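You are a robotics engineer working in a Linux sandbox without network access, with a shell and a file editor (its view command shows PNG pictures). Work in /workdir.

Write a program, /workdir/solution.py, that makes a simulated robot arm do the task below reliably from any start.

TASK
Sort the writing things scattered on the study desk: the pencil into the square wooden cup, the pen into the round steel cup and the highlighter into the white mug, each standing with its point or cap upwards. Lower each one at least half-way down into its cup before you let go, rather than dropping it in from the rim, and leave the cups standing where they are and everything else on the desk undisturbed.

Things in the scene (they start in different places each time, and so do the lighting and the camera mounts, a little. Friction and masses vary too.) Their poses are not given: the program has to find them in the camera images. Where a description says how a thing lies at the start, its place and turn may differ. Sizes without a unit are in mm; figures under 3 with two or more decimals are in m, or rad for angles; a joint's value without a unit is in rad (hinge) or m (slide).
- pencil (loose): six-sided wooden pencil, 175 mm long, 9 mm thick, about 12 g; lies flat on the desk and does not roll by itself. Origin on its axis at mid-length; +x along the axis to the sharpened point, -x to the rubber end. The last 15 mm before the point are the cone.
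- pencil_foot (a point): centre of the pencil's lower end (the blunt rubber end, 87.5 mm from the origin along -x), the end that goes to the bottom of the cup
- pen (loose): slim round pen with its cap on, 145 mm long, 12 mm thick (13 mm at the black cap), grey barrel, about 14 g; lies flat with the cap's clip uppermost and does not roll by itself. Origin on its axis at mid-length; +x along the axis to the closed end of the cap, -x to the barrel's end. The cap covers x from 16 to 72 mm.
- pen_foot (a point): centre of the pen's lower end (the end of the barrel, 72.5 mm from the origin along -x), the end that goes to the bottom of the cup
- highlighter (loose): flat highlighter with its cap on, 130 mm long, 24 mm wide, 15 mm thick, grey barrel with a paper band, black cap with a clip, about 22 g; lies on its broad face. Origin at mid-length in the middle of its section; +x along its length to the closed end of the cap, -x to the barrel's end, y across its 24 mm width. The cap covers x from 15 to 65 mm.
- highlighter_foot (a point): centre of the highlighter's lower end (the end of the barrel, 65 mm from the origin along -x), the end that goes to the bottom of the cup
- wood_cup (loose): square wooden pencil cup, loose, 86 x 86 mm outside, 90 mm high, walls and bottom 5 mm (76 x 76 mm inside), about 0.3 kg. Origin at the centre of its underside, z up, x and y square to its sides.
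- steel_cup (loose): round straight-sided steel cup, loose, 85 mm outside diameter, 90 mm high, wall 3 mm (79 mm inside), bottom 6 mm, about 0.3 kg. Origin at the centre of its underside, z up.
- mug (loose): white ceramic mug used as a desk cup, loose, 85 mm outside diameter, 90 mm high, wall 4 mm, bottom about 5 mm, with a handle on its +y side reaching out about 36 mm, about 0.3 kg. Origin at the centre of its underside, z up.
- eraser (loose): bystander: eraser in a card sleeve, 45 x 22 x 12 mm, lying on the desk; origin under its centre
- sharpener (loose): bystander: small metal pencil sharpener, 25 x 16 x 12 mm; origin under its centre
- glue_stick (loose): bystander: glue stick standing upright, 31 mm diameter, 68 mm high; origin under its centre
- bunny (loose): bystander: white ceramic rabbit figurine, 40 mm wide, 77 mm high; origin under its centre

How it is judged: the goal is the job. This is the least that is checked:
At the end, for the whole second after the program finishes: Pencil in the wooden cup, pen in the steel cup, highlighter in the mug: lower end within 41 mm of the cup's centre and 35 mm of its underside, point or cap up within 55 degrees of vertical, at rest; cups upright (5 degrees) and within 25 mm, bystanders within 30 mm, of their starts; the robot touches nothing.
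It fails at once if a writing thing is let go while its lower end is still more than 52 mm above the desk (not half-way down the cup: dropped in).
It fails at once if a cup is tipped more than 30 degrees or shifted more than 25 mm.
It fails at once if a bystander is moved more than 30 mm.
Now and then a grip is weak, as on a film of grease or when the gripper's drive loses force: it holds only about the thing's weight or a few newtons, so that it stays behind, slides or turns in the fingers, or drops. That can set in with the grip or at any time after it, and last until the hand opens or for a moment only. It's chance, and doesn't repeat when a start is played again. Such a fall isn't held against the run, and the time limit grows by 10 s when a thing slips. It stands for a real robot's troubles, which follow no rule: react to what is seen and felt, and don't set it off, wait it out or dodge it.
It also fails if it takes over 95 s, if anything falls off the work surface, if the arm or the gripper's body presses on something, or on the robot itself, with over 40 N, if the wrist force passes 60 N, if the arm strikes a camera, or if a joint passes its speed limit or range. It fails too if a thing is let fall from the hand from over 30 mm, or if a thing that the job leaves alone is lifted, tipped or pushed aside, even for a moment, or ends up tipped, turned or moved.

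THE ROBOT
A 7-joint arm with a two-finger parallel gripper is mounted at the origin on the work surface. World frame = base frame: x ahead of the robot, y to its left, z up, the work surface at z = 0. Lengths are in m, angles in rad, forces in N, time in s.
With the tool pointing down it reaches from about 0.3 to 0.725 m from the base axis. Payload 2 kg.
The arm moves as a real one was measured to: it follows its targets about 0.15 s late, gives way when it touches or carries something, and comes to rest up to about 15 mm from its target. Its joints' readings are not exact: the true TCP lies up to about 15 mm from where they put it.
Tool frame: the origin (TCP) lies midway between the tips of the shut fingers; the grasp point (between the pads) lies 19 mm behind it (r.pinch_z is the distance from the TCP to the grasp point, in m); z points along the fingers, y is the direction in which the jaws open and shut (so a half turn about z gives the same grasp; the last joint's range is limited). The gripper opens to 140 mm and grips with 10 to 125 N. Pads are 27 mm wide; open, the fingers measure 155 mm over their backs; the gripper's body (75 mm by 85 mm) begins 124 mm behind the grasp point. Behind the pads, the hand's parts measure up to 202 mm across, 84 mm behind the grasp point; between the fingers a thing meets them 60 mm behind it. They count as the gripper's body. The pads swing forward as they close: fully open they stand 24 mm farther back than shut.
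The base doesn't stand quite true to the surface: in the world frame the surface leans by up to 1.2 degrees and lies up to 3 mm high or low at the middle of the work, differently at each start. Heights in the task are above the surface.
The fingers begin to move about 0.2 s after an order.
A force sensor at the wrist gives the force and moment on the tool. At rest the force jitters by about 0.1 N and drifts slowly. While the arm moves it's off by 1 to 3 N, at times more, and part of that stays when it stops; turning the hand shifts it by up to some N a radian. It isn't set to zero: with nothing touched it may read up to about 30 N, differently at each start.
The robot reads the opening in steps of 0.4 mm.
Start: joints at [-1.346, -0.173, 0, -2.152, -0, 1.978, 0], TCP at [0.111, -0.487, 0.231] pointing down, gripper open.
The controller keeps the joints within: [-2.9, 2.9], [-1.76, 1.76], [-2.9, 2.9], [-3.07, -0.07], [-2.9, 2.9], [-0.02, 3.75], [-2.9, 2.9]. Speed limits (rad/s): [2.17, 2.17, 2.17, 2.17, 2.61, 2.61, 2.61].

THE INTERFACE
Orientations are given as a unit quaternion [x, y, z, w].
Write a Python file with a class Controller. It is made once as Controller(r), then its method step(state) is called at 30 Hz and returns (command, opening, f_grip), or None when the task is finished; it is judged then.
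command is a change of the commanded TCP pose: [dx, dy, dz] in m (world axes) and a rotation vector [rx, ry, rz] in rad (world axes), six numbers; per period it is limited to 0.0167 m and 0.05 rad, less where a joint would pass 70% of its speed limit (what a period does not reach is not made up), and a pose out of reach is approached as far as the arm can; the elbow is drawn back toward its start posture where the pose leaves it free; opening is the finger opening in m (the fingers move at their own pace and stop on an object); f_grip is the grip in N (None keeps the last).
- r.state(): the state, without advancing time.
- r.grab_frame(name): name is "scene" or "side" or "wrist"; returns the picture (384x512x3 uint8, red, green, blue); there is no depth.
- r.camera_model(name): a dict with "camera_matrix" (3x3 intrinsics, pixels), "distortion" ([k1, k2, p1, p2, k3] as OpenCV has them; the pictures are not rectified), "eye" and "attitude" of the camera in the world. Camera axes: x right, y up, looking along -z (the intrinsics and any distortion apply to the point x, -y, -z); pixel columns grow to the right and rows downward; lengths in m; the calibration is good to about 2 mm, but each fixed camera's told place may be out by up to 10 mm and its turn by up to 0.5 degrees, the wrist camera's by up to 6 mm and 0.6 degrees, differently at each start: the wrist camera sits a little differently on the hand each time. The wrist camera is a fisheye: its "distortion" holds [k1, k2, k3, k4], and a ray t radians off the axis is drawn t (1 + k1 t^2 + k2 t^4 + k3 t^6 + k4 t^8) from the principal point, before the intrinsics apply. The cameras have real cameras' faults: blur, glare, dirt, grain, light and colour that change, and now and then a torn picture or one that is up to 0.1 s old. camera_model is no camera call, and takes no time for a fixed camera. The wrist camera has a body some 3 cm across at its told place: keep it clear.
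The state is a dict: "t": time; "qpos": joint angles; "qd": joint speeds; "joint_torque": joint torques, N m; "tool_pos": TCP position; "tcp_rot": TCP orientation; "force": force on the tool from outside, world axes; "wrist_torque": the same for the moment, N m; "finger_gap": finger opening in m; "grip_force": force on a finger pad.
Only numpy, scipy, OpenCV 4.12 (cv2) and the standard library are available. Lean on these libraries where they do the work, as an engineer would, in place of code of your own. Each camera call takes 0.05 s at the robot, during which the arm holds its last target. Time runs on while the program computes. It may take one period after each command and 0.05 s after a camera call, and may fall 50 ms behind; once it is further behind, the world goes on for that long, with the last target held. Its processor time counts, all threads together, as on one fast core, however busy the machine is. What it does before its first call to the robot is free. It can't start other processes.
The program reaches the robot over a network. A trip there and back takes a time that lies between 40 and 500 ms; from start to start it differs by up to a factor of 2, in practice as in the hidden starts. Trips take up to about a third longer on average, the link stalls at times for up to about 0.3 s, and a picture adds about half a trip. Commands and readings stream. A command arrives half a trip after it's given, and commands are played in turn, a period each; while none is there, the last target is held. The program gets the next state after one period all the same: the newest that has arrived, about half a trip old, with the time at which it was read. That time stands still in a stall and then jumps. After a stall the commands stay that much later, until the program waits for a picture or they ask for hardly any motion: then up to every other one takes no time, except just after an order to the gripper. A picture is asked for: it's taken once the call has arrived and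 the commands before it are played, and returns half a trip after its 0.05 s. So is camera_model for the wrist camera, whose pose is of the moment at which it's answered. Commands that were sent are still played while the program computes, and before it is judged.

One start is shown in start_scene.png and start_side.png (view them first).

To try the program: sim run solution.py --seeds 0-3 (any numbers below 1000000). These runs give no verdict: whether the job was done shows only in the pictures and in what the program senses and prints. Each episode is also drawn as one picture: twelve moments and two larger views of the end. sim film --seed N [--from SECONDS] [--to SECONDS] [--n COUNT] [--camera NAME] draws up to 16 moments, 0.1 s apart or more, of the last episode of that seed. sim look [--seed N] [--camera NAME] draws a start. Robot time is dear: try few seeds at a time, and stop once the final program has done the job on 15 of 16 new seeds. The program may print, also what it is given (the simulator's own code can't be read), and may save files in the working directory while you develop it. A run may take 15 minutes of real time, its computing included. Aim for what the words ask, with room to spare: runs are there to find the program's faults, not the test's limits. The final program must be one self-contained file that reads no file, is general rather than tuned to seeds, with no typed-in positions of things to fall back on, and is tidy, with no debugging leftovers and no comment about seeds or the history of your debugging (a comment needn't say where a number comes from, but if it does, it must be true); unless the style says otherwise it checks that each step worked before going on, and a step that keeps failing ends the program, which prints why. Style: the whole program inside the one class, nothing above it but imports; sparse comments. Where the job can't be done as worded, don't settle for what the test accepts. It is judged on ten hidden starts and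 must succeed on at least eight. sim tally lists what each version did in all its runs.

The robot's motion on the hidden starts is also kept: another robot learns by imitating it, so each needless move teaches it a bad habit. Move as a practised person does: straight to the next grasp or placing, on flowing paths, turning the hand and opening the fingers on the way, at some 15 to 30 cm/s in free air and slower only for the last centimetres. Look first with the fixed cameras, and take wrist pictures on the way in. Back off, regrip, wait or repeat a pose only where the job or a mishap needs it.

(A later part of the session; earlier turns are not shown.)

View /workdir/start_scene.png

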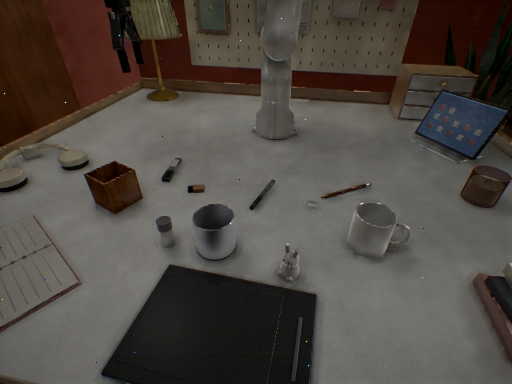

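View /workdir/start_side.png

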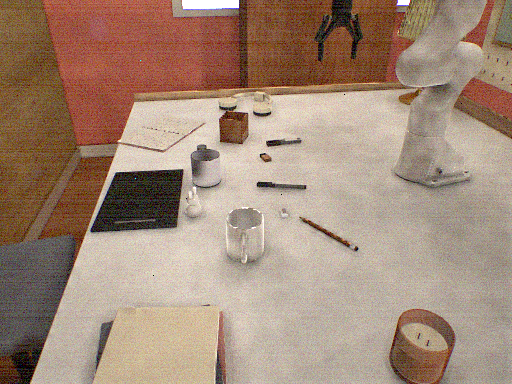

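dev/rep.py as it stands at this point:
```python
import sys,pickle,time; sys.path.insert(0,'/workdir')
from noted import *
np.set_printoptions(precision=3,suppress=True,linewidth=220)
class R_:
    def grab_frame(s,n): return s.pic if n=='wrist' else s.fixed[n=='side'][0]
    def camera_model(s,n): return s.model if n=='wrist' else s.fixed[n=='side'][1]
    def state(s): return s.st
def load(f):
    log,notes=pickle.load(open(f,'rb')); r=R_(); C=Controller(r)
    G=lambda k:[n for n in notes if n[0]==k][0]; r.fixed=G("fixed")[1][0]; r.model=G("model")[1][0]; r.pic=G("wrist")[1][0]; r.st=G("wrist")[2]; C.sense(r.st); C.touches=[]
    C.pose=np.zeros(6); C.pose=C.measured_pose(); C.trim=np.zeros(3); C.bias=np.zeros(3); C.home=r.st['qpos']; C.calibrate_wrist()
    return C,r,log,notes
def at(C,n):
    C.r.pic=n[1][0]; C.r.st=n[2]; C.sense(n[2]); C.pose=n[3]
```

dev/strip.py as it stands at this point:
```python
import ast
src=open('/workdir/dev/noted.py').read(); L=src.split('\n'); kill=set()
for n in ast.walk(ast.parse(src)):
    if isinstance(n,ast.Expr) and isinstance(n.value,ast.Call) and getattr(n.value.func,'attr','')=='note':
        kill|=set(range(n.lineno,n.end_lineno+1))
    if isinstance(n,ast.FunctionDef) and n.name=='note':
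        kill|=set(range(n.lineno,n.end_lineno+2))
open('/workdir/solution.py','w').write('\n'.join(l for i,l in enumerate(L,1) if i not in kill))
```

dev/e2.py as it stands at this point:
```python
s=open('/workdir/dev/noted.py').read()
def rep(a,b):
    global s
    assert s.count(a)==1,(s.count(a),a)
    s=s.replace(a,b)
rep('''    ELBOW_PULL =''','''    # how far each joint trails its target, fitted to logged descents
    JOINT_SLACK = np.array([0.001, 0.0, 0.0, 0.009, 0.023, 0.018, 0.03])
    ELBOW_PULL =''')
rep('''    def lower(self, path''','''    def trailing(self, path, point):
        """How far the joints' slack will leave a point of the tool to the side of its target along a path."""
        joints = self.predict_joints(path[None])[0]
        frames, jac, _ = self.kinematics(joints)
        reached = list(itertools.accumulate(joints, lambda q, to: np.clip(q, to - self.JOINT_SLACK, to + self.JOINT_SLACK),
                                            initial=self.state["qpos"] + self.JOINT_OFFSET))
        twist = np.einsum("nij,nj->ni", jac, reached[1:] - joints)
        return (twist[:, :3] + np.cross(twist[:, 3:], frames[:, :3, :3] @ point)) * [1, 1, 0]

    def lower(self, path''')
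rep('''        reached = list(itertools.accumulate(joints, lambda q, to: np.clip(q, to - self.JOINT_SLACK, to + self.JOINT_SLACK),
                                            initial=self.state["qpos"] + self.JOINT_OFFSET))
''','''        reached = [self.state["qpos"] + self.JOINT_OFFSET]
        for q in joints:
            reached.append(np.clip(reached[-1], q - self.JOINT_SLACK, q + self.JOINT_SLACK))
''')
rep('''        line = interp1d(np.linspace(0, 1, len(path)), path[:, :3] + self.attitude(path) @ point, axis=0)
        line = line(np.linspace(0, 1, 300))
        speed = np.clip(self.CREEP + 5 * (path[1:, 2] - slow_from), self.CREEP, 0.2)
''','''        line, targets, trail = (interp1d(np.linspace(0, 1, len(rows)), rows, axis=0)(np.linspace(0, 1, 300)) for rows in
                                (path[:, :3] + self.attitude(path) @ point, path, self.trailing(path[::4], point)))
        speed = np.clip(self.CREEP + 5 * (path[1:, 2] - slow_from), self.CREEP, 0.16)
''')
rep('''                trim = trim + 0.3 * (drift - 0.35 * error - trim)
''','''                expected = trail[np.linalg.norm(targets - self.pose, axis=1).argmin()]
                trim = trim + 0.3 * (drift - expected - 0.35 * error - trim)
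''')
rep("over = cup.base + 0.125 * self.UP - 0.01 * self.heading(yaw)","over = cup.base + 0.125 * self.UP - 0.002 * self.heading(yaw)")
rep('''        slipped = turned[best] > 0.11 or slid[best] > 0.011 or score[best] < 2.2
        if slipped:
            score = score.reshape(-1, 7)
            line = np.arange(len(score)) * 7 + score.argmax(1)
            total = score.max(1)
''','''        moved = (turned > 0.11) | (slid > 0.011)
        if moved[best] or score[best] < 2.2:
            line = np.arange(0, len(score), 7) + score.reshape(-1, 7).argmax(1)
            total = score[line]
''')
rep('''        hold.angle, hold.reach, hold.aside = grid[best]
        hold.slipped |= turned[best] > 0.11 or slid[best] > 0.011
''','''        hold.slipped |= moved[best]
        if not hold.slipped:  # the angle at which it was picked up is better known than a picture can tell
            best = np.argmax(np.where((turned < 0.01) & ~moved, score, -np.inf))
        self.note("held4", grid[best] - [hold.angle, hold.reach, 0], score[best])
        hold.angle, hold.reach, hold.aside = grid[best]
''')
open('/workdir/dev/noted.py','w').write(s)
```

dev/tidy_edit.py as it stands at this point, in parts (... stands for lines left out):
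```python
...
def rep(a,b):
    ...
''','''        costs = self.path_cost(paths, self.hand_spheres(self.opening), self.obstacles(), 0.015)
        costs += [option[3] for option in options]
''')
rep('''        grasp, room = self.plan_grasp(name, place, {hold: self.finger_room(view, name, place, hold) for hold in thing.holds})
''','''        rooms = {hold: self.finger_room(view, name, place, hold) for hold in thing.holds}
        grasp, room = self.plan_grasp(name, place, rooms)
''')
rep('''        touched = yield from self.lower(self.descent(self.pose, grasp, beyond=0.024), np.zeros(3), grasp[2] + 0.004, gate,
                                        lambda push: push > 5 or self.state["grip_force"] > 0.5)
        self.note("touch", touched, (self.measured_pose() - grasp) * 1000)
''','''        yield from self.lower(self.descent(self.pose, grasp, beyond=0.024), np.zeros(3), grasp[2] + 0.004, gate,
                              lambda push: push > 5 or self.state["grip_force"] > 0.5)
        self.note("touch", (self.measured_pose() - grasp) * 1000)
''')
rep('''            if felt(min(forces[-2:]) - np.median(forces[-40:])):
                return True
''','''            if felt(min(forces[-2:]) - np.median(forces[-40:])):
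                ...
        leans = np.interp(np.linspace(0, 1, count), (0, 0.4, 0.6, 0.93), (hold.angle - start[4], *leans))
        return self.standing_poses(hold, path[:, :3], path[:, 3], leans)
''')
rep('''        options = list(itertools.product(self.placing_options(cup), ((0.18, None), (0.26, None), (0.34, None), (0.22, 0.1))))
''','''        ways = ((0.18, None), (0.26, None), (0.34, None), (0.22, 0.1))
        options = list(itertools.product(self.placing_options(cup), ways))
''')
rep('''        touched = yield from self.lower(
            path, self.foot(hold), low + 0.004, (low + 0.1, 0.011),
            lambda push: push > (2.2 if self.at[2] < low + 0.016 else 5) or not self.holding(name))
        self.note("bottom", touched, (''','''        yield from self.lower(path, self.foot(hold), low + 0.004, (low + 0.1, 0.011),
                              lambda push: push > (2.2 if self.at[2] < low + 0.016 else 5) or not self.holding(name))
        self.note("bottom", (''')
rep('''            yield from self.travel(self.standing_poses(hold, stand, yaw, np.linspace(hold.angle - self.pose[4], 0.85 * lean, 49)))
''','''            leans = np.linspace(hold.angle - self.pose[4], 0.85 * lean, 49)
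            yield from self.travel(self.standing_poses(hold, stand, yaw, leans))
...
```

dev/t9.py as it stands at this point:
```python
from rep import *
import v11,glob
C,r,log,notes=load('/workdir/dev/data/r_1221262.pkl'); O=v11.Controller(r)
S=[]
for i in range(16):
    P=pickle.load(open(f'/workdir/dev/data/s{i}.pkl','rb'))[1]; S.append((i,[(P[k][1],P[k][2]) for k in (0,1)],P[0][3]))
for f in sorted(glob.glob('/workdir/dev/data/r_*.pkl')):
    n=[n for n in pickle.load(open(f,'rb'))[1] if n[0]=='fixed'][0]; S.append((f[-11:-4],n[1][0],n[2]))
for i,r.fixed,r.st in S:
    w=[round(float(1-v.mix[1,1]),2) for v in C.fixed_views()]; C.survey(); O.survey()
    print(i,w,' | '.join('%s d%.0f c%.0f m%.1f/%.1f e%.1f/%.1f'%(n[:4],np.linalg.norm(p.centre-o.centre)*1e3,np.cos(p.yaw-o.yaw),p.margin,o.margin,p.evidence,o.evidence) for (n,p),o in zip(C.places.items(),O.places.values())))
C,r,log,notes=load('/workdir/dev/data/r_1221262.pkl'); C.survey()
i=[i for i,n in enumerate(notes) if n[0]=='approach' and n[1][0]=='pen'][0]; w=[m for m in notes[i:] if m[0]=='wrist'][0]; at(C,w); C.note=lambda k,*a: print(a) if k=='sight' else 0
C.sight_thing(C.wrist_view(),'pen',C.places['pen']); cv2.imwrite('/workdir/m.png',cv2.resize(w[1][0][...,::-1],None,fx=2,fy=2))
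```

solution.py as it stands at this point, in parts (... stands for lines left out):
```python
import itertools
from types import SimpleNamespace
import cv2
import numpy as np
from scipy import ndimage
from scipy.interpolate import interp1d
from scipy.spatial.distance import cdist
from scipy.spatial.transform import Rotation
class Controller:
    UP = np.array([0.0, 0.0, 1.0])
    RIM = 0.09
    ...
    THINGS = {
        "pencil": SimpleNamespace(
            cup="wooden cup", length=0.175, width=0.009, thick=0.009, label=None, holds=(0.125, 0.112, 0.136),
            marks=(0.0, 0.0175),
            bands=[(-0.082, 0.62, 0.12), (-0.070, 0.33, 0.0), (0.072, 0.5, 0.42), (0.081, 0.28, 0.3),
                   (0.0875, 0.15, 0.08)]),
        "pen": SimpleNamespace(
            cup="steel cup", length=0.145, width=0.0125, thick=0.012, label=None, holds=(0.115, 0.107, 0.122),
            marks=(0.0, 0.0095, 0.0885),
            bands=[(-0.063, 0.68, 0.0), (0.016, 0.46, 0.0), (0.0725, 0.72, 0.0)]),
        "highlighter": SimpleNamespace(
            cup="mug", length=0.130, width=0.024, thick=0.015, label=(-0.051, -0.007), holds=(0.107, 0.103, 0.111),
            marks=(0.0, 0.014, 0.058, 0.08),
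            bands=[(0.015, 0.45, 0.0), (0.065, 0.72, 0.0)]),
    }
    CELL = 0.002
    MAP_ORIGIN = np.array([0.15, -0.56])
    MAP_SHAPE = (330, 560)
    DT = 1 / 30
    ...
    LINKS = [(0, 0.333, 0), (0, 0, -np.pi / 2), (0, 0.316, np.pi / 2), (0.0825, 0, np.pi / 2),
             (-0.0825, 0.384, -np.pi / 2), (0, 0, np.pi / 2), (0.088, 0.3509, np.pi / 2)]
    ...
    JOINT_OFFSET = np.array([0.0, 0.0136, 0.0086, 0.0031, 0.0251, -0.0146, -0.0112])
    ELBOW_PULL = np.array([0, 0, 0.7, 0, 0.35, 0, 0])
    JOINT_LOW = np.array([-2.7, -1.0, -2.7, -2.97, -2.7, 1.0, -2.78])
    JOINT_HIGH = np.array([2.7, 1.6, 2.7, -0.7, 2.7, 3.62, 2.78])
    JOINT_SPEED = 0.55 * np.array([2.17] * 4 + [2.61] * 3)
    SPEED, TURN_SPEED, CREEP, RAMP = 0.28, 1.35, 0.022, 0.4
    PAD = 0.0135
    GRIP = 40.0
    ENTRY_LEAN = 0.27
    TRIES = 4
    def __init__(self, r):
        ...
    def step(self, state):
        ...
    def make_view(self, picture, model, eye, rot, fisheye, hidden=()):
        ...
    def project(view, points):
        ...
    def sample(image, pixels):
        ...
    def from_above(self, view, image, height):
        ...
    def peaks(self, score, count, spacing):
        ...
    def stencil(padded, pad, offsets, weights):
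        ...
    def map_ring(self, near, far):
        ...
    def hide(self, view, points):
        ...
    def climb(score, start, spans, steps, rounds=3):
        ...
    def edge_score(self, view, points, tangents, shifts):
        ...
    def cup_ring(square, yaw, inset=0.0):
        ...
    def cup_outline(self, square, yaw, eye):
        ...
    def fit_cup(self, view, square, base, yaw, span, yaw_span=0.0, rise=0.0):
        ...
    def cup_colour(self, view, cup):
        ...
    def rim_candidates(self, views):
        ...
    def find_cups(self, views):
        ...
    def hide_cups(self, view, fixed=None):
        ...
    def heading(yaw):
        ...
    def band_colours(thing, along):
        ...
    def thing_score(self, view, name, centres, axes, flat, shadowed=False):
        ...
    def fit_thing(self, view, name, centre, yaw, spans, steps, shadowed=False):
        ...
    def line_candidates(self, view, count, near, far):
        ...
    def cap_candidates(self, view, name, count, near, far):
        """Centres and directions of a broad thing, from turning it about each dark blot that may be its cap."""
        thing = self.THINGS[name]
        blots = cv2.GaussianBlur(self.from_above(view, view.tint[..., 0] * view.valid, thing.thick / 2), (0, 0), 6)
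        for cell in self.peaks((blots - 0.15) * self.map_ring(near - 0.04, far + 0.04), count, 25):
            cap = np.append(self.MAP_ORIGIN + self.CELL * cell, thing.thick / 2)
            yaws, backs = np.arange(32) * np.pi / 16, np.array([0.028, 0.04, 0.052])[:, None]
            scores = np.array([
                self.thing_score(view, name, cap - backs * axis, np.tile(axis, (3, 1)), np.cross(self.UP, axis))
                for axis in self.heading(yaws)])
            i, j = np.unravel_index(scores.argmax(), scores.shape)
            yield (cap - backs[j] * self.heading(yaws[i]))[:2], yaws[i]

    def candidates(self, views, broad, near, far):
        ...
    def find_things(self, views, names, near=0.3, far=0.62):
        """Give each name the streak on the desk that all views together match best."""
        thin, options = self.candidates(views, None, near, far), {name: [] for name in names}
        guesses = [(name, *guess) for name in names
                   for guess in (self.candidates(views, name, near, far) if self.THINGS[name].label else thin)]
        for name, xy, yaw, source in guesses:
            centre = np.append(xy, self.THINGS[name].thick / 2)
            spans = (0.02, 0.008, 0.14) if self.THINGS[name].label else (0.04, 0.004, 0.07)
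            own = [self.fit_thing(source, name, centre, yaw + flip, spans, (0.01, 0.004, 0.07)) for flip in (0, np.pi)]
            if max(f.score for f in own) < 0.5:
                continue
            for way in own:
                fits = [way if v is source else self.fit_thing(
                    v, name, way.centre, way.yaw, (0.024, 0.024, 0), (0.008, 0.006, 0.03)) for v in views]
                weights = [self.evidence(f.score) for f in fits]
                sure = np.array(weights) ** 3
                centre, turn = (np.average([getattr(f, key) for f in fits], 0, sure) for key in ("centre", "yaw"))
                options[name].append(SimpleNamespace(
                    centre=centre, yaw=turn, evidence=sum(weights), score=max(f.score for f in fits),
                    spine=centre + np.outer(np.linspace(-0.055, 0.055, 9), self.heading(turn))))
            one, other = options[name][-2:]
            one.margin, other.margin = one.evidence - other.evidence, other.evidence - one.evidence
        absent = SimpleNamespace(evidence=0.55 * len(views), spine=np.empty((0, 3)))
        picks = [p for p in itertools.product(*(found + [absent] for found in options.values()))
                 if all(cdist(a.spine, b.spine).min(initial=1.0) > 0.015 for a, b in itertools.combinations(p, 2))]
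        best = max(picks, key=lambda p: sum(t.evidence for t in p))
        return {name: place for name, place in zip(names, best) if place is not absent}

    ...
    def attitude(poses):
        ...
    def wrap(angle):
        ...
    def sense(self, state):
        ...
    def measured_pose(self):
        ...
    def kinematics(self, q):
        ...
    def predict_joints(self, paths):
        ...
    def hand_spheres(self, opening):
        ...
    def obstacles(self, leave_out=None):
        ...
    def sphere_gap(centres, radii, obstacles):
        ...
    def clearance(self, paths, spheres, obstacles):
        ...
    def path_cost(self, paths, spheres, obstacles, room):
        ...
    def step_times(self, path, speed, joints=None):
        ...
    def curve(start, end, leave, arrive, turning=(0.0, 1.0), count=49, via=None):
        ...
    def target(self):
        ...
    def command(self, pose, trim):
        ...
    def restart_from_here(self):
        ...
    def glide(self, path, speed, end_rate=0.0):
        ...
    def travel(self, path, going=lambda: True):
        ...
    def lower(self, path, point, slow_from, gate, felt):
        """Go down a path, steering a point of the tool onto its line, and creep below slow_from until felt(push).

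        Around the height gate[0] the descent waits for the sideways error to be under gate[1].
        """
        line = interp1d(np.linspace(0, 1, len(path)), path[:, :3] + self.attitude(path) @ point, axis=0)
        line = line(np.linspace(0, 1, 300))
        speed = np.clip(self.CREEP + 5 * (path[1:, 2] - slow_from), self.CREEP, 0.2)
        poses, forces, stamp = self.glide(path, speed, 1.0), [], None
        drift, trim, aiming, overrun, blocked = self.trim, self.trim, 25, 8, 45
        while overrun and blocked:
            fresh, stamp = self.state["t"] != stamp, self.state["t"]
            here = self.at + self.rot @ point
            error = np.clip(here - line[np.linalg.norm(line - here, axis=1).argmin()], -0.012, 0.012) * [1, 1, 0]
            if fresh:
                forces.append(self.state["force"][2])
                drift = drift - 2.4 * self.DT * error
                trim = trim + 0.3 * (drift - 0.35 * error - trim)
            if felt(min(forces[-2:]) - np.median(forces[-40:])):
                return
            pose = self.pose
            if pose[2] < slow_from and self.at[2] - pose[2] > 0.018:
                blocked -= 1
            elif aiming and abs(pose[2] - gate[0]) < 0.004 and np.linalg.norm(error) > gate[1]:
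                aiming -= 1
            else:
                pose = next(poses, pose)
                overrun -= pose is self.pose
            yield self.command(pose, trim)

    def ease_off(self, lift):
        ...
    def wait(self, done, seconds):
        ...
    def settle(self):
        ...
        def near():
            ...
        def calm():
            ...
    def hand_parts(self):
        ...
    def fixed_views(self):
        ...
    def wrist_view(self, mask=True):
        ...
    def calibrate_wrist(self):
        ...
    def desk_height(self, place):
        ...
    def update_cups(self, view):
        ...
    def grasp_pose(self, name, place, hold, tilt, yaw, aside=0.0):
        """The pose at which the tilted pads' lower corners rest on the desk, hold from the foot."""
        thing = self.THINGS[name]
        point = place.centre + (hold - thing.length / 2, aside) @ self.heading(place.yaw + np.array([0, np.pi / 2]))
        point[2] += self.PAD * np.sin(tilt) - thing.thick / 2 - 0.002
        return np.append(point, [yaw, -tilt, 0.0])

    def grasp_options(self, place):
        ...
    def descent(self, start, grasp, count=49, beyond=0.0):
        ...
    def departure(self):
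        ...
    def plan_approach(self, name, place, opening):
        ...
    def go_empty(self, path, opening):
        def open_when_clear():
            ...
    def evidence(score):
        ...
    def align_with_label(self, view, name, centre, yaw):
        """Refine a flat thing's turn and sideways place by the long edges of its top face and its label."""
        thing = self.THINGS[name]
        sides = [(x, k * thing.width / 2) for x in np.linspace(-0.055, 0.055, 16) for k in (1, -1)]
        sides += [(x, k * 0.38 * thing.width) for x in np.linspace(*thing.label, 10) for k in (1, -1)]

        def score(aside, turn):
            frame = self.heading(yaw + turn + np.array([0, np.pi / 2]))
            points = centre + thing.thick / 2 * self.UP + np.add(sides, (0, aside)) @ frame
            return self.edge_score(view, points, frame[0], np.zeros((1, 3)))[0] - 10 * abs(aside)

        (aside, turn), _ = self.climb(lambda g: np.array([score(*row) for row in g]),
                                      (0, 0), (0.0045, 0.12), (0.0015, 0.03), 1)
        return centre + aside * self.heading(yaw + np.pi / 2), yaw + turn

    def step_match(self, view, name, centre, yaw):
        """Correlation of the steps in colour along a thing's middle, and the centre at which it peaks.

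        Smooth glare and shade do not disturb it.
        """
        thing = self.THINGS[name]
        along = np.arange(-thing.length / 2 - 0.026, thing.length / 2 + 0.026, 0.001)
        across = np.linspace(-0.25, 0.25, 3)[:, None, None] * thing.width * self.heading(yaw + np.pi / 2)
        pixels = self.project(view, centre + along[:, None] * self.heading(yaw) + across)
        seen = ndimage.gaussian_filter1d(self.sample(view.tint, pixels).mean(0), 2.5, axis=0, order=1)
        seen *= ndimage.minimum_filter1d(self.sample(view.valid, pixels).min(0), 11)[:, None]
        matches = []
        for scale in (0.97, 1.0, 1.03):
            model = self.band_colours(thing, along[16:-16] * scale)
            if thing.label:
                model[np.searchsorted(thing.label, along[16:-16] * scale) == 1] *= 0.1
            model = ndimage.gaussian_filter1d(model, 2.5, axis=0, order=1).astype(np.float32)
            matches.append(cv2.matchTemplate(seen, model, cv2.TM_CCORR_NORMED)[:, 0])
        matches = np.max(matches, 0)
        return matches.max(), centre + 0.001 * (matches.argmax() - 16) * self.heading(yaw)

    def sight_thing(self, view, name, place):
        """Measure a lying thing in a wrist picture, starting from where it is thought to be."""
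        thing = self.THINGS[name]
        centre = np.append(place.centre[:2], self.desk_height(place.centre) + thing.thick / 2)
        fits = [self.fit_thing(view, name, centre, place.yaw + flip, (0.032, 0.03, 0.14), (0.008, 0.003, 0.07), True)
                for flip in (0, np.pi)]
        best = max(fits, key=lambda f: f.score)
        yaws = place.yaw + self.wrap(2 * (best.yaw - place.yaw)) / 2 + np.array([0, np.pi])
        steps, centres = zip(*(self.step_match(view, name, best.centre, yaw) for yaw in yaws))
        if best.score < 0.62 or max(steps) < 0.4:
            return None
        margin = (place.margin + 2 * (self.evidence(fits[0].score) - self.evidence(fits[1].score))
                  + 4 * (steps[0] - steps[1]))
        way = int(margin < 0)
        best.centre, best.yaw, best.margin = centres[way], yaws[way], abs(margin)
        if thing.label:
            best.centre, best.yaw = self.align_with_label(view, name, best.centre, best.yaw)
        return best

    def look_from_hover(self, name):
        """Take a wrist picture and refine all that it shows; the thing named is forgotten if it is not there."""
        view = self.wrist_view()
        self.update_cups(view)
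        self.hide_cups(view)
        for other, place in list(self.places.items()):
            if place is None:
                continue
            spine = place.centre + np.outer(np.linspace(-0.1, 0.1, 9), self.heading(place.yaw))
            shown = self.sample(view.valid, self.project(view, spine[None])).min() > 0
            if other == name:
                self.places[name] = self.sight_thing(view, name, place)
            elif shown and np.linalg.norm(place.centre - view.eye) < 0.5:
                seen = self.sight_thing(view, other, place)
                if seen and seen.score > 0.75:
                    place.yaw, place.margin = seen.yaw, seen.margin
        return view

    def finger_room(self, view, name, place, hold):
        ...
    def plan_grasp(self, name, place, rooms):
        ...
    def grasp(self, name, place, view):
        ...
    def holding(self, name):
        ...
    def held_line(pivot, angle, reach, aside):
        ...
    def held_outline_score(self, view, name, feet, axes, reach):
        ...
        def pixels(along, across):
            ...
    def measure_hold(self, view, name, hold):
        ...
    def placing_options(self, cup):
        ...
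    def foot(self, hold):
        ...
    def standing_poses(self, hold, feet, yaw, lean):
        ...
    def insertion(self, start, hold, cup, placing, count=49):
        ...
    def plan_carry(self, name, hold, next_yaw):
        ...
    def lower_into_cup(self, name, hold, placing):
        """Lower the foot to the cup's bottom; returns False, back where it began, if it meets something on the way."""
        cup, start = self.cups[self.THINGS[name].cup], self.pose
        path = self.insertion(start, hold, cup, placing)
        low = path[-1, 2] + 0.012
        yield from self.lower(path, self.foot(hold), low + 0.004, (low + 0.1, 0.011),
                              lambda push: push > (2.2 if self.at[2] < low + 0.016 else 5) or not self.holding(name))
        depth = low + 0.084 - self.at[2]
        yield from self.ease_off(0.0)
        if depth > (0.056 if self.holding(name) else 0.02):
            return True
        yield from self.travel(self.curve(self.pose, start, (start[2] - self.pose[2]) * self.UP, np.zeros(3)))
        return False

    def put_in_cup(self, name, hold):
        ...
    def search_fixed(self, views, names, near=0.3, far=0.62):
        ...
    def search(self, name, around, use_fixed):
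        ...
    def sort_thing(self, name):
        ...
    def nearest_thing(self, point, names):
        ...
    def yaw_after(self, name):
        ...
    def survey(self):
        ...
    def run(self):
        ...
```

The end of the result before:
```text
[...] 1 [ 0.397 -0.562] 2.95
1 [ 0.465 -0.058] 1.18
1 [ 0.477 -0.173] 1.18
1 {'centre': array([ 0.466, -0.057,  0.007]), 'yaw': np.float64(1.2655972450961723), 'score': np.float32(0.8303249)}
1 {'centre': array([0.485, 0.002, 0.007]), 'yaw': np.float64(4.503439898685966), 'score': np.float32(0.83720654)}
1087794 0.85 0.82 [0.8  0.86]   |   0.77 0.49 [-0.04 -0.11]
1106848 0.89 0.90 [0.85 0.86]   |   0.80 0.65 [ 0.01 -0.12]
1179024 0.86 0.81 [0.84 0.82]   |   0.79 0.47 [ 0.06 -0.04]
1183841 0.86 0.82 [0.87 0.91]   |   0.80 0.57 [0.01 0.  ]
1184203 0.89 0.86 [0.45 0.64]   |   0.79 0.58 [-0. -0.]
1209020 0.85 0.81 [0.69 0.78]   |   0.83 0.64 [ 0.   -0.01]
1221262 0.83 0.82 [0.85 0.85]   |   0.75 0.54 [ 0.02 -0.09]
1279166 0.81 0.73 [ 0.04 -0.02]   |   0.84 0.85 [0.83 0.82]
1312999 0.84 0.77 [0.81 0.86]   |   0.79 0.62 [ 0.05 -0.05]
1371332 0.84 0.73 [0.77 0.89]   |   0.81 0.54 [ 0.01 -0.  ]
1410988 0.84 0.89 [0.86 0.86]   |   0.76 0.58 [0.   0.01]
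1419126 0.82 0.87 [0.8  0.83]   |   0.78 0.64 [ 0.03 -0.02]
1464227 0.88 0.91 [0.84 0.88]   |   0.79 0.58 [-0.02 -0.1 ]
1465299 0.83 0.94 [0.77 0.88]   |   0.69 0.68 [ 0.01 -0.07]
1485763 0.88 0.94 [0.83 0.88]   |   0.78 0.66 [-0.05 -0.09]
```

```bash
cd /workdir/dev; cat > t12.py <<'EOF'
from rep import *
for k,which in(('1279166','pencil'),('1279166','pen'),('1184203','pencil'),('1419126','pencil')):
    C,r,log,notes=load(f'/workdir/dev/data/r_{k}.pkl')
    for n in notes:
        if n[0]=='hold': name,hold=n[1]
        if n[0]=='bottom' and name==which:
            t1=n[2]['t']; foot=C.foot(hold); C.sense(n[2]); spot=C.at+C.rot@foot-n[1][0]/1000; F=C.heading(n[3][3]+np.array([0,np.pi/2])); print(k,name)
            for st,pose,trim,op in [l for l in log if t1-1.4<l[0]['t']<t1+.5][::2]:
                C.sense(st); p=C.at+C.rot@foot-spot; print('  %.2f'%(st['t']-t1),np.round(np.append(F@p,p[2])*1e3),np.round(np.append(F@st['force'],st['force'][2]),1))
EOF
python3 t12.py
```

```text
1279166 pencil
  -1.29 [ -7.  24. 129.] [ 5.6 12.3  5. ]
  -1.21 [  2.  24. 126.] [ 6.9 11.6  4.2]
  -1.17 [  4.  24. 126.] [ 6.3 11.5  3.3]
  -1.08 [  3.  23. 124.] [ 4.3 11.3  4.8]
  -1.02 [  2.  22. 121.] [ 3.6 11.8  5.7]
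  -0.96 [  2.  22. 114.] [ 4.  10.9  5.4]
  -0.88 [  4.  23. 102.] [ 4.7 11.   3.7]
  -0.81 [ 8. 23. 90.] [ 4.4 10.8  3.5]
  -0.75 [11. 22. 83.] [ 4.3 11.4  3.7]
  -0.67 [16. 18. 71.] [ 5.  11.   3.1]
  -0.61 [18. 15. 63.] [ 5.  11.6  3.9]
  -0.54 [18. 12. 53.] [ 5.6 11.6  3.5]
  -0.47 [17.  9. 45.] [ 5.8 11.   3.6]
  -0.40 [16.  6. 37.] [ 6.4 11.   2.7]
  -0.35 [16.  4. 33.] [ 5.6 10.3  3.8]
  -0.27 [15. -0. 28.] [ 5.8 11.1  3.4]
  -0.21 [14. -3. 26.] [ 5.1 10.6  4.2]
  -0.16 [12. -5. 24.] [ 6.1 11.   4.5]
  -0.07 [ 7. -8. 21.] [ 4.5 11.4  3.7]
  0.00 [ 4. -9. 19.] [ 5.4 11.7  6.9]
  0.05 [  3. -11.  19.] [ 5.7 11.1  7.3]
  0.12 [  2. -12.  19.] [ 6.1 10.9  8.2]
  0.17 [  1. -12.  19.] [ 6.2 11.2  9.5]
  0.26 [ -0. -12.  18.] [ 6.6 11.3 10. ]
  0.30 [ -1. -12.  18.] [ 6.7 11.4 11.1]
  0.39 [ -2. -13.  18.] [ 6.7 11.5 11.5]
  0.45 [ -2. -13.  19.] [ 4.8 11.8  5.5]
1279166 pen
  -1.39 [ 4. -2. 57.] [-11.5   2.2   3.6]
  -1.33 [ 5. -2. 48.] [-11.7   1.9   1.9]
  -1.28 [ 5. -3. 43.] [-11.6   1.3   2.6]
  -1.19 [ 5. -1. 39.] [-12.5   1.2   4.5]
  -1.12 [ 5. -0. 36.] [-12.1   0.5   5. ]
  -1.07 [ 5.  1. 32.] [-11.9   1.8   4.5]
  -0.99 [ 5.  1. 28.] [-11.4   2.    3.4]
  -0.92 [ 6.  2. 23.] [-12.3   1.8   2.8]
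  -0.86 [ 6.  3. 21.] [-12.1   2.5   3.1]
  -0.79 [ 7.  4. 18.] [-11.6   1.5   4.1]
  -0.73 [ 8.  4. 17.] [-11.8   1.5   4.3]
  -0.67 [ 8.  5. 15.] [-11.8   1.    4.1]
  -0.58 [ 8.  5. 14.] [-11.6   1.4   3.7]
  -0.52 [ 7.  5. 13.] [-12.    1.4   4.2]
  -0.47 [ 7.  5. 12.] [-11.3   1.3   4.1]
  -0.42 [ 6.  5. 11.] [-11.5   1.1   4.1]
  -0.32 [4. 5. 9.] [-11.3   1.6   3.9]
  -0.26 [4. 5. 8.] [-11.5   1.9   4.4]
  -0.19 [3. 5. 6.] [-11.5   1.9   4.2]
  -0.12 [1. 4. 5.] [-11.7   1.5   3.8]
  -0.05 [-0.  4.  3.] [-11.1   2.3   3.6]
  0.00 [-1.  3.  2.] [-11.3   1.6   4.9]
  0.05 [-0.  3.  2.] [-11.2   1.9   5.5]
  0.14 [-0.  3.  2.] [-11.1   2.4   6.6]
  0.22 [-0.  3.  2.] [-11.6   2.7   7.2]
  0.28 [0. 2. 2.] [-11.7   2.2   7.3]
  0.35 [0. 2. 2.] [-11.6   2.1   7.5]
  0.41 [1. 2. 2.] [-11.6   2.2   7.4]
  0.48 [1. 2. 2.] [-12.2   2.1   5.1]
1184203 pencil
  -1.38 [ 8. -3. 43.] [ 0.5  2.8 -2.9]
  -1.32 [ 6. -2. 36.] [-0.2  3.6 -2.7]
  -1.25 [ 3. -2. 31.] [-0.1  3.3 -2.2]
  -1.18 [ 2. -2. 27.] [-0.1  2.6 -2.2]
  -1.12 [ 1. -3. 24.] [ 0.2  3.3 -2.7]
  -1.05 [ 0. -3. 23.] [ 0.   3.1 -2.5]
  -0.99 [-0. -3. 21.] [-0.3  2.9 -2.1]
  -0.91 [-1. -3. 19.] [-0.9  3.2 -2.2]
  -0.85 [-1. -3. 17.] [ 0.3  3.3 -2.5]
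  -0.77 [-1. -3. 15.] [-0.5  3.1 -1.8]
  -0.73 [-1. -2. 13.] [-0.5  3.  -2.3]
  -0.67 [-1. -2. 12.] [-0.3  2.7 -1.9]
  -0.60 [-1. -2. 10.] [-0.4  3.4 -2.3]
  -0.57 [-1. -2.  9.] [-0.4  3.2 -2.1]
  -0.46 [-0. -1.  7.] [-0.3  2.5 -1.9]
  -0.39 [-1. -1.  5.] [-0.2  3.5 -2.1]
  -0.33 [-1. -0.  4.] [-0.3  3.2 -2. ]
  -0.27 [-1. -0.  2.] [ 0.1  3.  -2.3]
  -0.19 [-1.  0.  0.] [-0.4  3.  -2. ]
  -0.12 [-1.  0. -2.] [-0.3  2.8 -1.8]
  -0.07 [-1.  0. -3.] [ 0.1  3.2 -1.4]
  0.00 [ 0.  0. -3.] [ 0.1  3.  -0.3]
  0.08 [ 1.  0. -4.] [-0.1  2.9 -0.6]
  0.14 [ 1.  0. -4.] [-0.4  3.3 -0.6]
  0.21 [ 2. -0. -4.] [-0.1  2.6 -0.5]
  0.28 [ 2. -0. -4.] [ 0.   3.1 -0.7]
  0.35 [ 2. -0. -4.] [ 0.1  2.9 -1.2]
  0.43 [ 2. -1. -3.] [-0.1  3.  -1.6]
  0.48 [ 2. -1. -3.] [ 0.1  2.9 -1.3]
1419126 pencil
  -1.30 [10. 10. 37.] [-6.3 -0.1 -4.7]
  -1.25 [ 9.  9. 32.] [-5.4 -0.3 -5.5]
  -1.17 [ 8.  9. 27.] [-6.3 -0.4 -4.2]
  -1.12 [ 7.  9. 26.] [-5.7 -0.4 -3.9]
  -1.04 [ 6.  9. 24.] [-6.4 -0.7 -3.9]
  -0.98 [ 5.  8. 23.] [-6.5 -0.3 -4.2]
  -0.91 [ 4.  7. 21.] [-6.1 -0.4 -3.8]
  -0.83 [ 3.  5. 18.] [-6.2 -0.  -4.4]
  -0.82 [ 3.  5. 18.] [-5.2 -0.1 -4.2]
  -0.82 [ 3.  5. 18.] [-5.2 -0.1 -4.2]
  -0.68 [ 1.  3. 13.] [-5.8 -0.2 -4.1]
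  -0.58 [-0.  1. 11.] [-5.6 -0.3 -4.3]
  -0.51 [-1.  0. 10.] [-6.6 -0.2 -4.4]
  -0.43 [-1. -1.  9.] [-5.3 -0.7 -4.3]
  -0.38 [-2. -1.  8.] [-6.  -0.4 -4.2]
  -0.31 [-2. -2.  6.] [-6.2 -0.3 -4.8]
  -0.23 [-2. -2.  4.] [-6.5  0.3 -4.5]
  -0.17 [-3. -3.  3.] [-6.3 -0.3 -4.1]
  -0.11 [-2. -3.  2.] [-5.6 -0.6 -2.3]
  -0.03 [-2. -3.  2.] [-5.8  0.2 -2. ]
  0.03 [-1. -3.  1.] [-5.5 -0.1 -1.2]
  0.09 [-1. -3.  1.] [-5.7  0.  -0.4]
  0.15 [-0. -3.  1.] [-5.8 -0.  -0.3]
  0.23 [ 0. -3.  1.] [-6.4 -0.3 -0.5]
  0.30 [ 0. -3.  0.] [-6.5 -0.9 -0.8]
  0.36 [ 1. -2.  1.] [-7.  -1.2 -3. ]
  0.42 [ 1. -1.  2.] [-6.3 -0.5 -3.7]
```

```bash
cd /workdir/dev; cat > gain.py <<'EOF'
from rep import *
import glob
c=Controller(None); S=[]
for k in '1419126 1106848 1179024 1209020 1371332 1410988 1485763 1184203 1279166'.split():
    log,notes=pickle.load(open(f'/workdir/dev/data/r_{k}.pkl','rb'))
    t=np.array([l[0]['t'] for l in log]); P=np.array([l[1] for l in log]); T=np.array([l[2] for l in log])
    for n in notes:
        if n[0]=='hold': name,hold=n[1]; t0=n[2]['t']; st0=n[2]; foot=c.foot(hold)
        if n[0]=='grasp': t0=n[2]['t']; st0=n[2]; foot=np.zeros(3)
        if n[0] in('bottom','touch'):
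            idx=np.flatnonzero((t>=t0)&(t<n[2]['t']-.1)); lag=11; c.sense(st0); tr=c.trailing(P[idx],foot)[:-lag]; E=[]
            for i in idx[:-lag]:
                c.sense(log[i+lag][0]); E.append(c.at+c.rot@foot-(P[i,:3]+T[i]+c.attitude(P[i])@foot))
            S.append((n[0],np.array(E)[:,:2],tr[:,:2]))
for lag in(7,11,16):
  for ki,kp in((2.4,.35),(1.7,.35),(1.3,.35),(1.7,.2),(1.0,.2)):
    o={'bottom':[],'touch':[]}
    for kind,E,tr in S:
        drift=trim=np.zeros(2); T=[]; err=[]
        for i in range(len(E)):
            e=np.clip(err[i-lag] if i>=lag else E[0],-.012,.012); drift=drift-ki/30*e; trim=trim+.3*(drift-tr[i]-kp*e-trim); err.append(E[i]+trim)
        o[kind].append(np.linalg.norm(np.array(err)[[len(E)//3,-25,-12,-1]],axis=1))
    print(lag,ki,kp,*[(k,np.sqrt(np.mean(np.square(v),0)).round(4)*1e3,np.max(v,0).round(4)*1e3) for k,v in o.items()])
EOF
python3 gain.py | sed 's/array//g'
```

```text
7 2.4 0.35 ('bottom', ([6. , 4.8, 5.3, 4.5]), ([11. , 13.5, 14. ,  6.5])) ('touch', ([4.4, 4.8, 3.8, 2.5]), ([ 7. , 12.2,  9.5,  5.8]))
7 1.7 0.35 ('bottom', ([5.7, 4.8, 5.4, 5.1]), ([10.9, 12.2, 14.3,  7.5])) ('touch', ([4.4, 4.6, 3.7, 2.8]), ([ 6.4, 10.6,  9.4,  7.2]))
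7 1.3 0.35 ('bottom', ([5.5, 4.8, 5.4, 5.4]), ([10.8, 11.3, 14.4,  8.2])) ('touch', ([4.4, 4.6, 3.7, 3. ]), ([ 6. , 10. ,  9.3,  7.7]))
7 1.7 0.2 ('bottom', ([5.6, 5.2, 6. , 5.7]), ([11.4, 12.8, 15.8,  9.3])) ('touch', ([4.7, 4.7, 4.2, 3.2]), ([ 6.7,  9.8, 10.7,  8.4]))
7 1.0 0.2 ('bottom', ([5.5, 5.3, 6. , 6.3]), ([11.1, 12. , 15.9, 10.7])) ('touch', ([4.9, 5. , 4.2, 3.6]), ([ 6.6,  9.2, 10. ,  8.9]))
11 2.4 0.35 ('bottom', ([6.8, 6.7, 7.3, 5.7]), ([13.8, 18. , 18.5, 10.8])) ('touch', ([5.9, 5.3, 5.8, 3.8]), ([ 9.5, 13.3, 13.4,  8.6]))
11 1.7 0.35 ('bottom', ([6.1, 6.2, 6.9, 6.1]), ([12.4, 15.6, 17.9, 10.7])) ('touch', ([5.4, 5. , 5. , 3.6]), ([ 8.9, 10.3, 12.6,  9.1]))
11 1.3 0.35 ('bottom', ([5.8, 5.9, 6.7, 6.2]), ([11.8, 14.2, 17.6, 10.6])) ('touch', ([5.2, 5. , 4.8, 3.5]), ([ 8.5,  9.9, 11.9,  9.1]))
11 1.7 0.2 ('bottom', ([6.1, 6.5, 7.4, 7. ]), ([12.8, 15.1, 18.9, 13.5])) ('touch', ([5.7, 5.2, 5.5, 4.3]), ([ 9.6,  9.2, 13.8, 11. ]))
11 1.0 0.2 ('bottom', ([5.7, 6.1, 6.9, 7.2]), ([11.7, 13.2, 18.2, 12.8])) ('touch', ([5.5, 5.4, 5. , 4.1]), ([ 8.9,  8.7, 11.8, 10.5]))
16 2.4 0.35 ('bottom', ([9.3, 9.4, 9.3, 9.2]), ([16.6, 19.8, 21.4, 20.4])) ('touch', ([8.1, 6.7, 8.8, 7.5]), ([13.5, 12.5, 18.7, 13.7]))
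16 1.7 0.35 ('bottom', ([7.6, 7.8, 8.3, 8.4]), ([14.6, 16.4, 20.4, 17.3])) ('touch', ([6.9, 6.1, 6.8, 5.8]), ([12.3, 11.1, 16.6, 13.7]))
16 1.3 0.35 ('bottom', ([6.8, 7.1, 7.8, 8.2]), ([13.5, 15. , 19.8, 15.7])) ('touch', ([6.3, 5.8, 6. , 5. ]), ([11.6, 10.2, 15. , 13. ]))
16 1.7 0.2 ('bottom', ([7.3, 8. , 9.1, 9.4]), ([14.2, 15.7, 21. , 18.3])) ('touch', ([6.8, 6.7, 6.9, 6.7]), ([11.9, 11.3, 17.3, 15.1]))
16 1.0 0.2 ('bottom', ([6.2, 6.9, 7.9, 8.7]), ([12.6, 15.3, 19.9, 15.7])) ('touch', ([6.1, 6.2, 5.8, 5.2]), ([10.7, 10. , 13.6, 13.1]))
```

```bash
cd /workdir/dev; cp noted.py v14.py; cat > e5.py <<'EOF'
s=open('/workdir/dev/noted.py').read()
def rep(a,b):
    global s
    assert s.count(a)==1,(s.count(a),a)
    s=s.replace(a,b)
rep('drift - 2.4 * self.DT','drift - 1.5 * self.DT')
rep('''        over = cup.base + 0.125 * self.UP - 0.002 * self.heading(yaw)
''','''        over = cup.base + 0.125 * self.UP + spot - (spot @ self.heading(yaw) + 0.002) * self.heading(yaw)
''')
rep('''np.median(forces[-40:])):
                return
''','''np.median(forces[-40:])):
                return True
''')
rep('''            yield self.command(pose, trim)
''','''            yield self.command(pose, trim)
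        return False
''')
rep('''        yield from self.lower(path, self.foot(hold), low + 0.004, (low + 0.1, 0.011),
                              lambda push: push > (2.2 if self.at[2] < low + 0.016 else 5) or not self.holding(name))
''','''        touched = yield from self.lower(
            path, self.foot(hold), low + 0.004, (low + 0.1, 0.011),
            lambda push: push > (2.2 if self.at[2] < low + 0.016 else 5) or not self.holding(name))
''')
rep('''        if depth > (0.056 if self.holding(name) else 0.02):
''','''        if depth > (0.056 if self.holding(name) else 0.02) and (touched or hold.seen):
''')
rep('''"""Lower the foot to the cup's bottom; returns False, back where it began, if it meets something on the way."""''',
    '''"""Lower the foot to the cup's bottom; returns False, back where it began, unless seen or felt to get there."""''')
rep('''        moved = (turned > 0.11) | (slid > 0.011)
''','''        moved, hold.seen = (turned > 0.11) | (slid > 0.011), True
''')
rep('''total.max())
        hold.slipped |=''','''total.max())
            if total.max() < 1.3:
                hold.seen = False
                return
        hold.slipped |=''')
rep('''            i, j = np.unravel_index(scores.argmax(), scores.shape)
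            yield (cap - backs[j] * self.heading(yaws[i]))[:2], yaws[i]
''','''            best = scores.max(1).argmax()
            facing = np.where(np.cos(yaws - yaws[best]) < -0.9, scores.max(1), -1).argmax()
            for i in (best, facing):
                yield (cap - backs[scores[i].argmax()] * self.heading(yaws[i]))[:2], yaws[i]

    def barrel_score(self, view, name, centre, yaw, asides):
        """How well the long edges of a flat thing's barrel and label show, at each sideways shift."""
        thing, frame = self.THINGS[name], self.heading(yaw + np.array([0, np.pi / 2]))
        sides = [(x, k * thing.width / 2) for x in np.linspace(-0.055, 0.055, 16) for k in (1, -1)]
        sides += [(x, k * 0.38 * thing.width) for x in np.linspace(*thing.label, 10) for k in (1, -1)]
        points = centre + thing.thick / 2 * self.UP + sides @ frame
        return self.edge_score(view, points, frame[0], np.outer(asides, frame[1]))
''')
a=s.index('        thing = self.THINGS[name]\n        sides = [(x, k * thing.width / 2)'); b=s.index('    def step_match')
s=s[:a]+'''        (aside, turn), score = self.climb(
            lambda g: np.hstack([self.barrel_score(view, name, centre, yaw + t, a) - 10 * abs(a) for a, t in g]),
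            (0, 0), (0.0045, 0.12), (0.0015, 0.03), 1)
        return centre + aside * self.heading(yaw + np.pi / 2), yaw + turn, score

'''+s[b:]
rep("long edges of a flat thing's barrel and label show","long edges of a flat thing's top face and label show")
rep('''"""Refine a flat thing's turn and sideways place by the long edges of its top face and its label."""''','''"""Refine a flat thing's turn and sideways place by its long edges."""''')
s=s.replace('barrel_score','long_edge_score').replace('''            lambda g: np.hstack([self.long_edge_score(view, name, centre, yaw + t, a) - 10 * abs(a) for a, t in g]),''','''            lambda g: np.hstack([self.long_edge_score(view, name, centre, yaw + t, a) - 10 * abs(a) for a, t in g]),''')
rep('''                weights = [self.evidence(f.score) for f in fits]
                sure = np.array(weights) ** 3
''','''                weights = np.array([self.evidence(f.score) for f in fits])
                sure = weights ** 3
                if self.THINGS[name].label:  # a cap and its shadow match nearly as well, but for the edges
                    weights += [1.5 * self.long_edge_score(v, name, f.centre, f.yaw, np.arange(-2, 3) * 0.002).max() - 0.3
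                                for v, f in zip(views, fits)]
''')
a=s.index('    def sight_thing'); b=s.index('    def look_from_hover')
s=s[:a]+'''    def sight_thing(self, view, name, place):
        """Measure a lying thing in a wrist picture, starting from where it is thought to be."""
        thing = self.THINGS[name]
        centre = np.append(place.centre[:2], self.desk_height(place.centre) + thing.thick / 2)
        starts = [(centre, place.yaw), (centre, place.yaw + np.pi)]
        if thing.label:  # it may also lie the other way from its cap
            starts.append((centre + 0.08 * self.heading(place.yaw), place.yaw + np.pi))
        fits = [self.fit_thing(view, name, *start, (0.032, 0.03, 0.14), (0.008, 0.003, 0.07), True) for start in starts]
        best = self.choose_by_edges(view, name, fits) if thing.label else self.choose_by_steps(view, name, fits, place)
        self.note("q", name, best.score, best.steps)
        self.note("sight", name, (best.centre - centre) * 1000, best.yaw - place.yaw, best.score, best.steps, best.margin, place.margin)
        return best if best.score > 0.62 and best.steps > 0.4 and best.margin >= 0 else None

    def choose_by_edges(self, view, name, fits):
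        for fit in fits:
            fit.steps, centre = self.step_match(view, name, fit.centre, fit.yaw)
            fit.centre, fit.yaw, edges = self.align_with_label(view, name, centre, fit.yaw)
            fit.margin = edges - 0.35
        return max(fits, key=lambda f: f.score + f.steps + f.margin)

    def choose_by_steps(self, view, name, fits, place):
        """Decide which way a thin thing points, adding this picture's evidence to the earlier margin."""
        best = max(fits, key=lambda f: f.score)
        yaws = place.yaw + self.wrap(2 * (best.yaw - place.yaw)) / 2 + np.array([0, np.pi])
        steps, centres = zip(*(self.step_match(view, name, best.centre, yaw) for yaw in yaws))
        margin = (place.margin + 2 * (self.evidence(fits[0].score) - self.evidence(fits[1].score))
                  + 4 * (steps[0] - steps[1]))
        way = int(margin < 0)
        best.centre, best.yaw, best.margin, best.steps = centres[way], yaws[way], abs(margin), max(steps)
        return best

'''+s[b:]
rep('''                if seen and seen.score > 0.75:
''','''                if seen and seen.score > 0.75:
                    place.centre = seen.centre if np.linalg.norm(seen.centre - place.centre) > 0.04 else place.centre
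''')
open('/workdir/dev/noted.py','w').write(s)
EOF
python3 e5.py; cat > t9.py <<'EOF'
from rep import *
import v14,glob
C,r,log,notes=load('/workdir/dev/data/r_1221262.pkl'); O=v14.Controller(r); H='highlighter'
S=[]
for i in range(16):
    P=pickle.load(open(f'/workdir/dev/data/s{i}.pkl','rb'))[1]; S.append((i,[(P[k][1],P[k][2]) for k in (0,1)],P[0][3]))
for f in sorted(glob.glob('/workdir/dev/data/r_*.pkl')):
    n=[n for n in pickle.load(open(f,'rb'))[1] if n[0]=='fixed'][0]; S.append((f[-11:-4],n[1][0],n[2]))
for i,r.fixed,r.st in S:
    t0=time.process_time(); C.survey(); t1=time.process_time(); O.survey(); t2=time.process_time(); p=C.places[H]; fv=C.fixed_views(); e=[]
    for k,u in enumerate(fv):
        C.hide_cups(u,k)
        for cen,yaw in((p.centre,p.yaw),(p.centre+.08*C.heading(p.yaw),p.yaw+np.pi)):
            f=C.fit_thing(u,H,cen,yaw,(.024,.024,.14),(.008,.006,.07)); e.append('%.2f/%.2f'%(f.score,C.long_edge_score(u,H,f.centre,f.yaw,np.arange(-2,3)*.002).max()))
    print(i,'%.2f %.2f'%(t1-t0,t2-t1),' | '.join('%s d%.0f c%.0f e%.1f/%.1f'%(n[:4],np.linalg.norm(p.centre-o.centre)*1e3,np.cos(p.yaw-o.yaw),p.evidence,o.evidence) for (n,p),o in zip(C.places.items(),O.places.values())),*e)
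EOF
python3 t9.py
```

```text
0 1.59 1.21 penc d0 c1 e4.1/4.1 | pen d0 c1 e3.7/3.7 | high d0 c1 e3.4/2.4 0.77/0.28 0.78/0.17 0.90/0.54 0.81/0.12
1 1.39 1.18 penc d0 c1 e5.7/5.7 | pen d0 c1 e2.6/2.6 | high d0 c1 e3.5/2.4 0.78/0.52 0.70/0.14 0.88/0.57 0.66/0.24
2 1.73 1.41 penc d0 c1 e4.6/4.6 | pen d0 c1 e2.9/2.9 | high d0 c1 e3.8/3.0 0.90/0.58 0.72/0.15 0.86/0.36 0.87/0.05
3 2.12 1.05 penc d0 c1 e4.0/4.0 | pen d0 c1 e3.1/3.1 | high d0 c1 e3.9/2.8 0.90/0.68 0.72/0.10 0.85/0.34 0.85/0.31
4 1.44 1.36 penc d0 c1 e3.7/3.7 | pen d0 c1 e2.7/2.7 | high d0 c1 e3.1/2.0 0.87/0.59 0.75/0.17 0.68/0.50 0.59/0.20
5 1.70 1.06 penc d0 c1 e4.0/4.0 | pen d0 c1 e4.9/4.9 | high d0 c1 e5.5/4.4 0.96/0.56 0.77/0.17 0.93/0.54 0.80/0.17
6 1.35 1.13 penc d0 c1 e4.9/4.9 | pen d0 c1 e1.9/1.9 | high d0 c1 e2.7/1.9 0.74/0.34 0.64/0.10 0.83/0.56 0.68/0.15
7 1.31 1.14 penc d0 c1 e4.0/4.0 | pen d0 c1 e3.2/3.2 | high d0 c1 e3.6/2.9 0.85/0.42 0.71/0.07 0.90/0.50 0.77/0.13
8 1.48 1.10 penc d0 c1 e3.2/3.2 | pen d0 c1 e3.3/3.3 | high d0 c1 e5.3/4.1 0.95/0.62 0.76/0.21 0.92/0.54 0.79/0.14
9 1.48 1.16 penc d0 c1 e5.0/5.0 | pen d0 c1 e2.8/2.8 | high d0 c1 e4.3/3.1 0.89/0.55 0.78/0.16 0.92/0.61 0.77/0.13
10 1.28 1.20 penc d0 c1 e4.5/4.5 | pen d0 c1 e4.8/4.8 | high d0 c1 e4.2/3.3 0.89/0.50 0.73/0.27 0.91/0.51 0.73/0.13
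11 1.09 1.27 penc d0 c1 e3.6/3.6 | pen d0 c1 e3.4/3.4 | high d0 c1 e3.6/2.7 0.68/0.39 0.56/0.13 0.93/0.55 0.77/0.22
12 1.26 1.20 penc d0 c1 e2.4/2.4 | pen d0 c1 e3.8/3.8 | high d0 c1 e5.1/3.7 0.86/0.66 0.79/0.19 0.95/0.66 0.72/0.21
13 1.77 1.12 penc d0 c1 e3.0/3.0 | pen d0 c1 e3.2/3.2 | high d1 c1 e3.9/3.0 0.89/0.44 0.79/0.21 0.89/0.50 0.79/0.17
14 1.21 1.07 penc d0 c1 e4.8/4.8 | pen d0 c1 e4.2/4.2 | high d0 c1 e4.6/3.9 0.92/0.47 0.79/0.18 0.93/0.43 0.82/0.12
15 1.29 1.06 penc d0 c1 e3.6/3.6 | pen d0 c1 e4.3/4.3 | high d0 c1 e4.9/3.8 0.94/0.62 0.78/0.17 0.90/0.53 0.79/0.12
1087794 1.23 1.09 penc d0 c1 e4.0/4.0 | pen d0 c1 e4.9/4.9 | high d0 c1 e5.5/4.4 0.96/0.56 0.77/0.17 0.93/0.54 0.80/0.17
1106848 1.49 1.06 penc d0 c1 e3.5/3.5 | pen d0 c1 e3.4/3.4 | high d0 c1 e3.2/2.2 0.84/0.57 0.69/0.24 0.79/0.50 0.73/0.23
1179024 1.25 1.01 penc d0 c1 e5.2/5.2 | pen d0 c1 e3.4/3.4 | high d0 c1 e4.3/2.9 0.84/0.61 0.73/0.21 0.91/0.66 0.77/0.16
1183841 1.28 1.03 penc d0 c1 e4.0/4.0 | pen d0 c1 e3.1/3.1 | high d0 c1 e3.9/2.8 0.90/0.68 0.72/0.10 0.85/0.34 0.85/0.31
1184203 1.35 1.29 penc d0 c1 e3.5/3.5 | pen d0 c1 e4.0/4.0 | high d0 c1 e4.2/3.3 0.78/0.33 0.30/0.02 0.95/0.68 0.71/0.30
1209020 1.44 1.09 penc d0 c1 e4.2/4.2 | pen d0 c1 e3.6/3.6 | high d1 c1 e3.9/3.1 0.90/0.59 0.79/0.16 0.86/0.35 0.86/0.10
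1221262 1.39 1.19 penc d0 c1 e4.9/4.9 | pen d0 c1 e1.9/1.9 | high d0 c1 e2.7/1.9 0.74/0.34 0.64/0.10 0.83/0.56 0.68/0.15
1279166 1.60 1.33 penc d0 c1 e4.1/4.1 | pen d0 c1 e3.0/3.0 | high d63 c-1 e2.0/1.7 0.72/0.08 0.69/0.09 0.84/0.46 0.83/0.18
1312999 1.95 1.18 penc d0 c1 e4.5/4.5 | pen d0 c1 e4.8/4.8 | high d0 c1 e4.2/3.3 0.89/0.50 0.73/0.27 0.91/0.51 0.73/0.13
1371332 1.29 1.23 penc d0 c1 e3.9/3.9 | pen d0 c1 e3.8/3.8 | high d1 c1 e4.9/3.7 0.90/0.62 0.74/0.18 0.93/0.59 0.77/0.19
1410988 1.15 1.10 penc d0 c1 e3.1/3.1 | pen d0 c1 e4.2/4.2 | high d0 c1 e4.8/3.7 0.88/0.49 0.78/0.16 0.95/0.60 0.79/0.16
1419126 1.59 1.06 penc d0 c1 e2.7/2.7 | pen d0 c1 e3.7/3.7 | high d0 c1 e4.0/3.5 0.92/0.56 0.79/0.15 0.89/0.30 0.83/0.03
1464227 1.23 1.13 penc d0 c1 e3.7/3.7 | pen d0 c1 e2.7/2.7 | high d0 c1 e3.1/2.0 0.87/0.59 0.75/0.17 0.68/0.50 0.59/0.20
1465299 1.20 1.02 penc d0 c1 e3.6/3.6 | pen d0 c1 e3.4/3.4 | high d0 c1 e3.6/2.7 0.68/0.39 0.56/0.13 0.93/0.55 0.77/0.22
1485763 1.28 1.03 penc d0 c1 e3.1/3.1 | pen d0 c1 e3.3/3.3 | high d1 c1 e2.9/1.6 0.66/0.56 0.57/0.22 0.79/0.69 0.81/0.19
```

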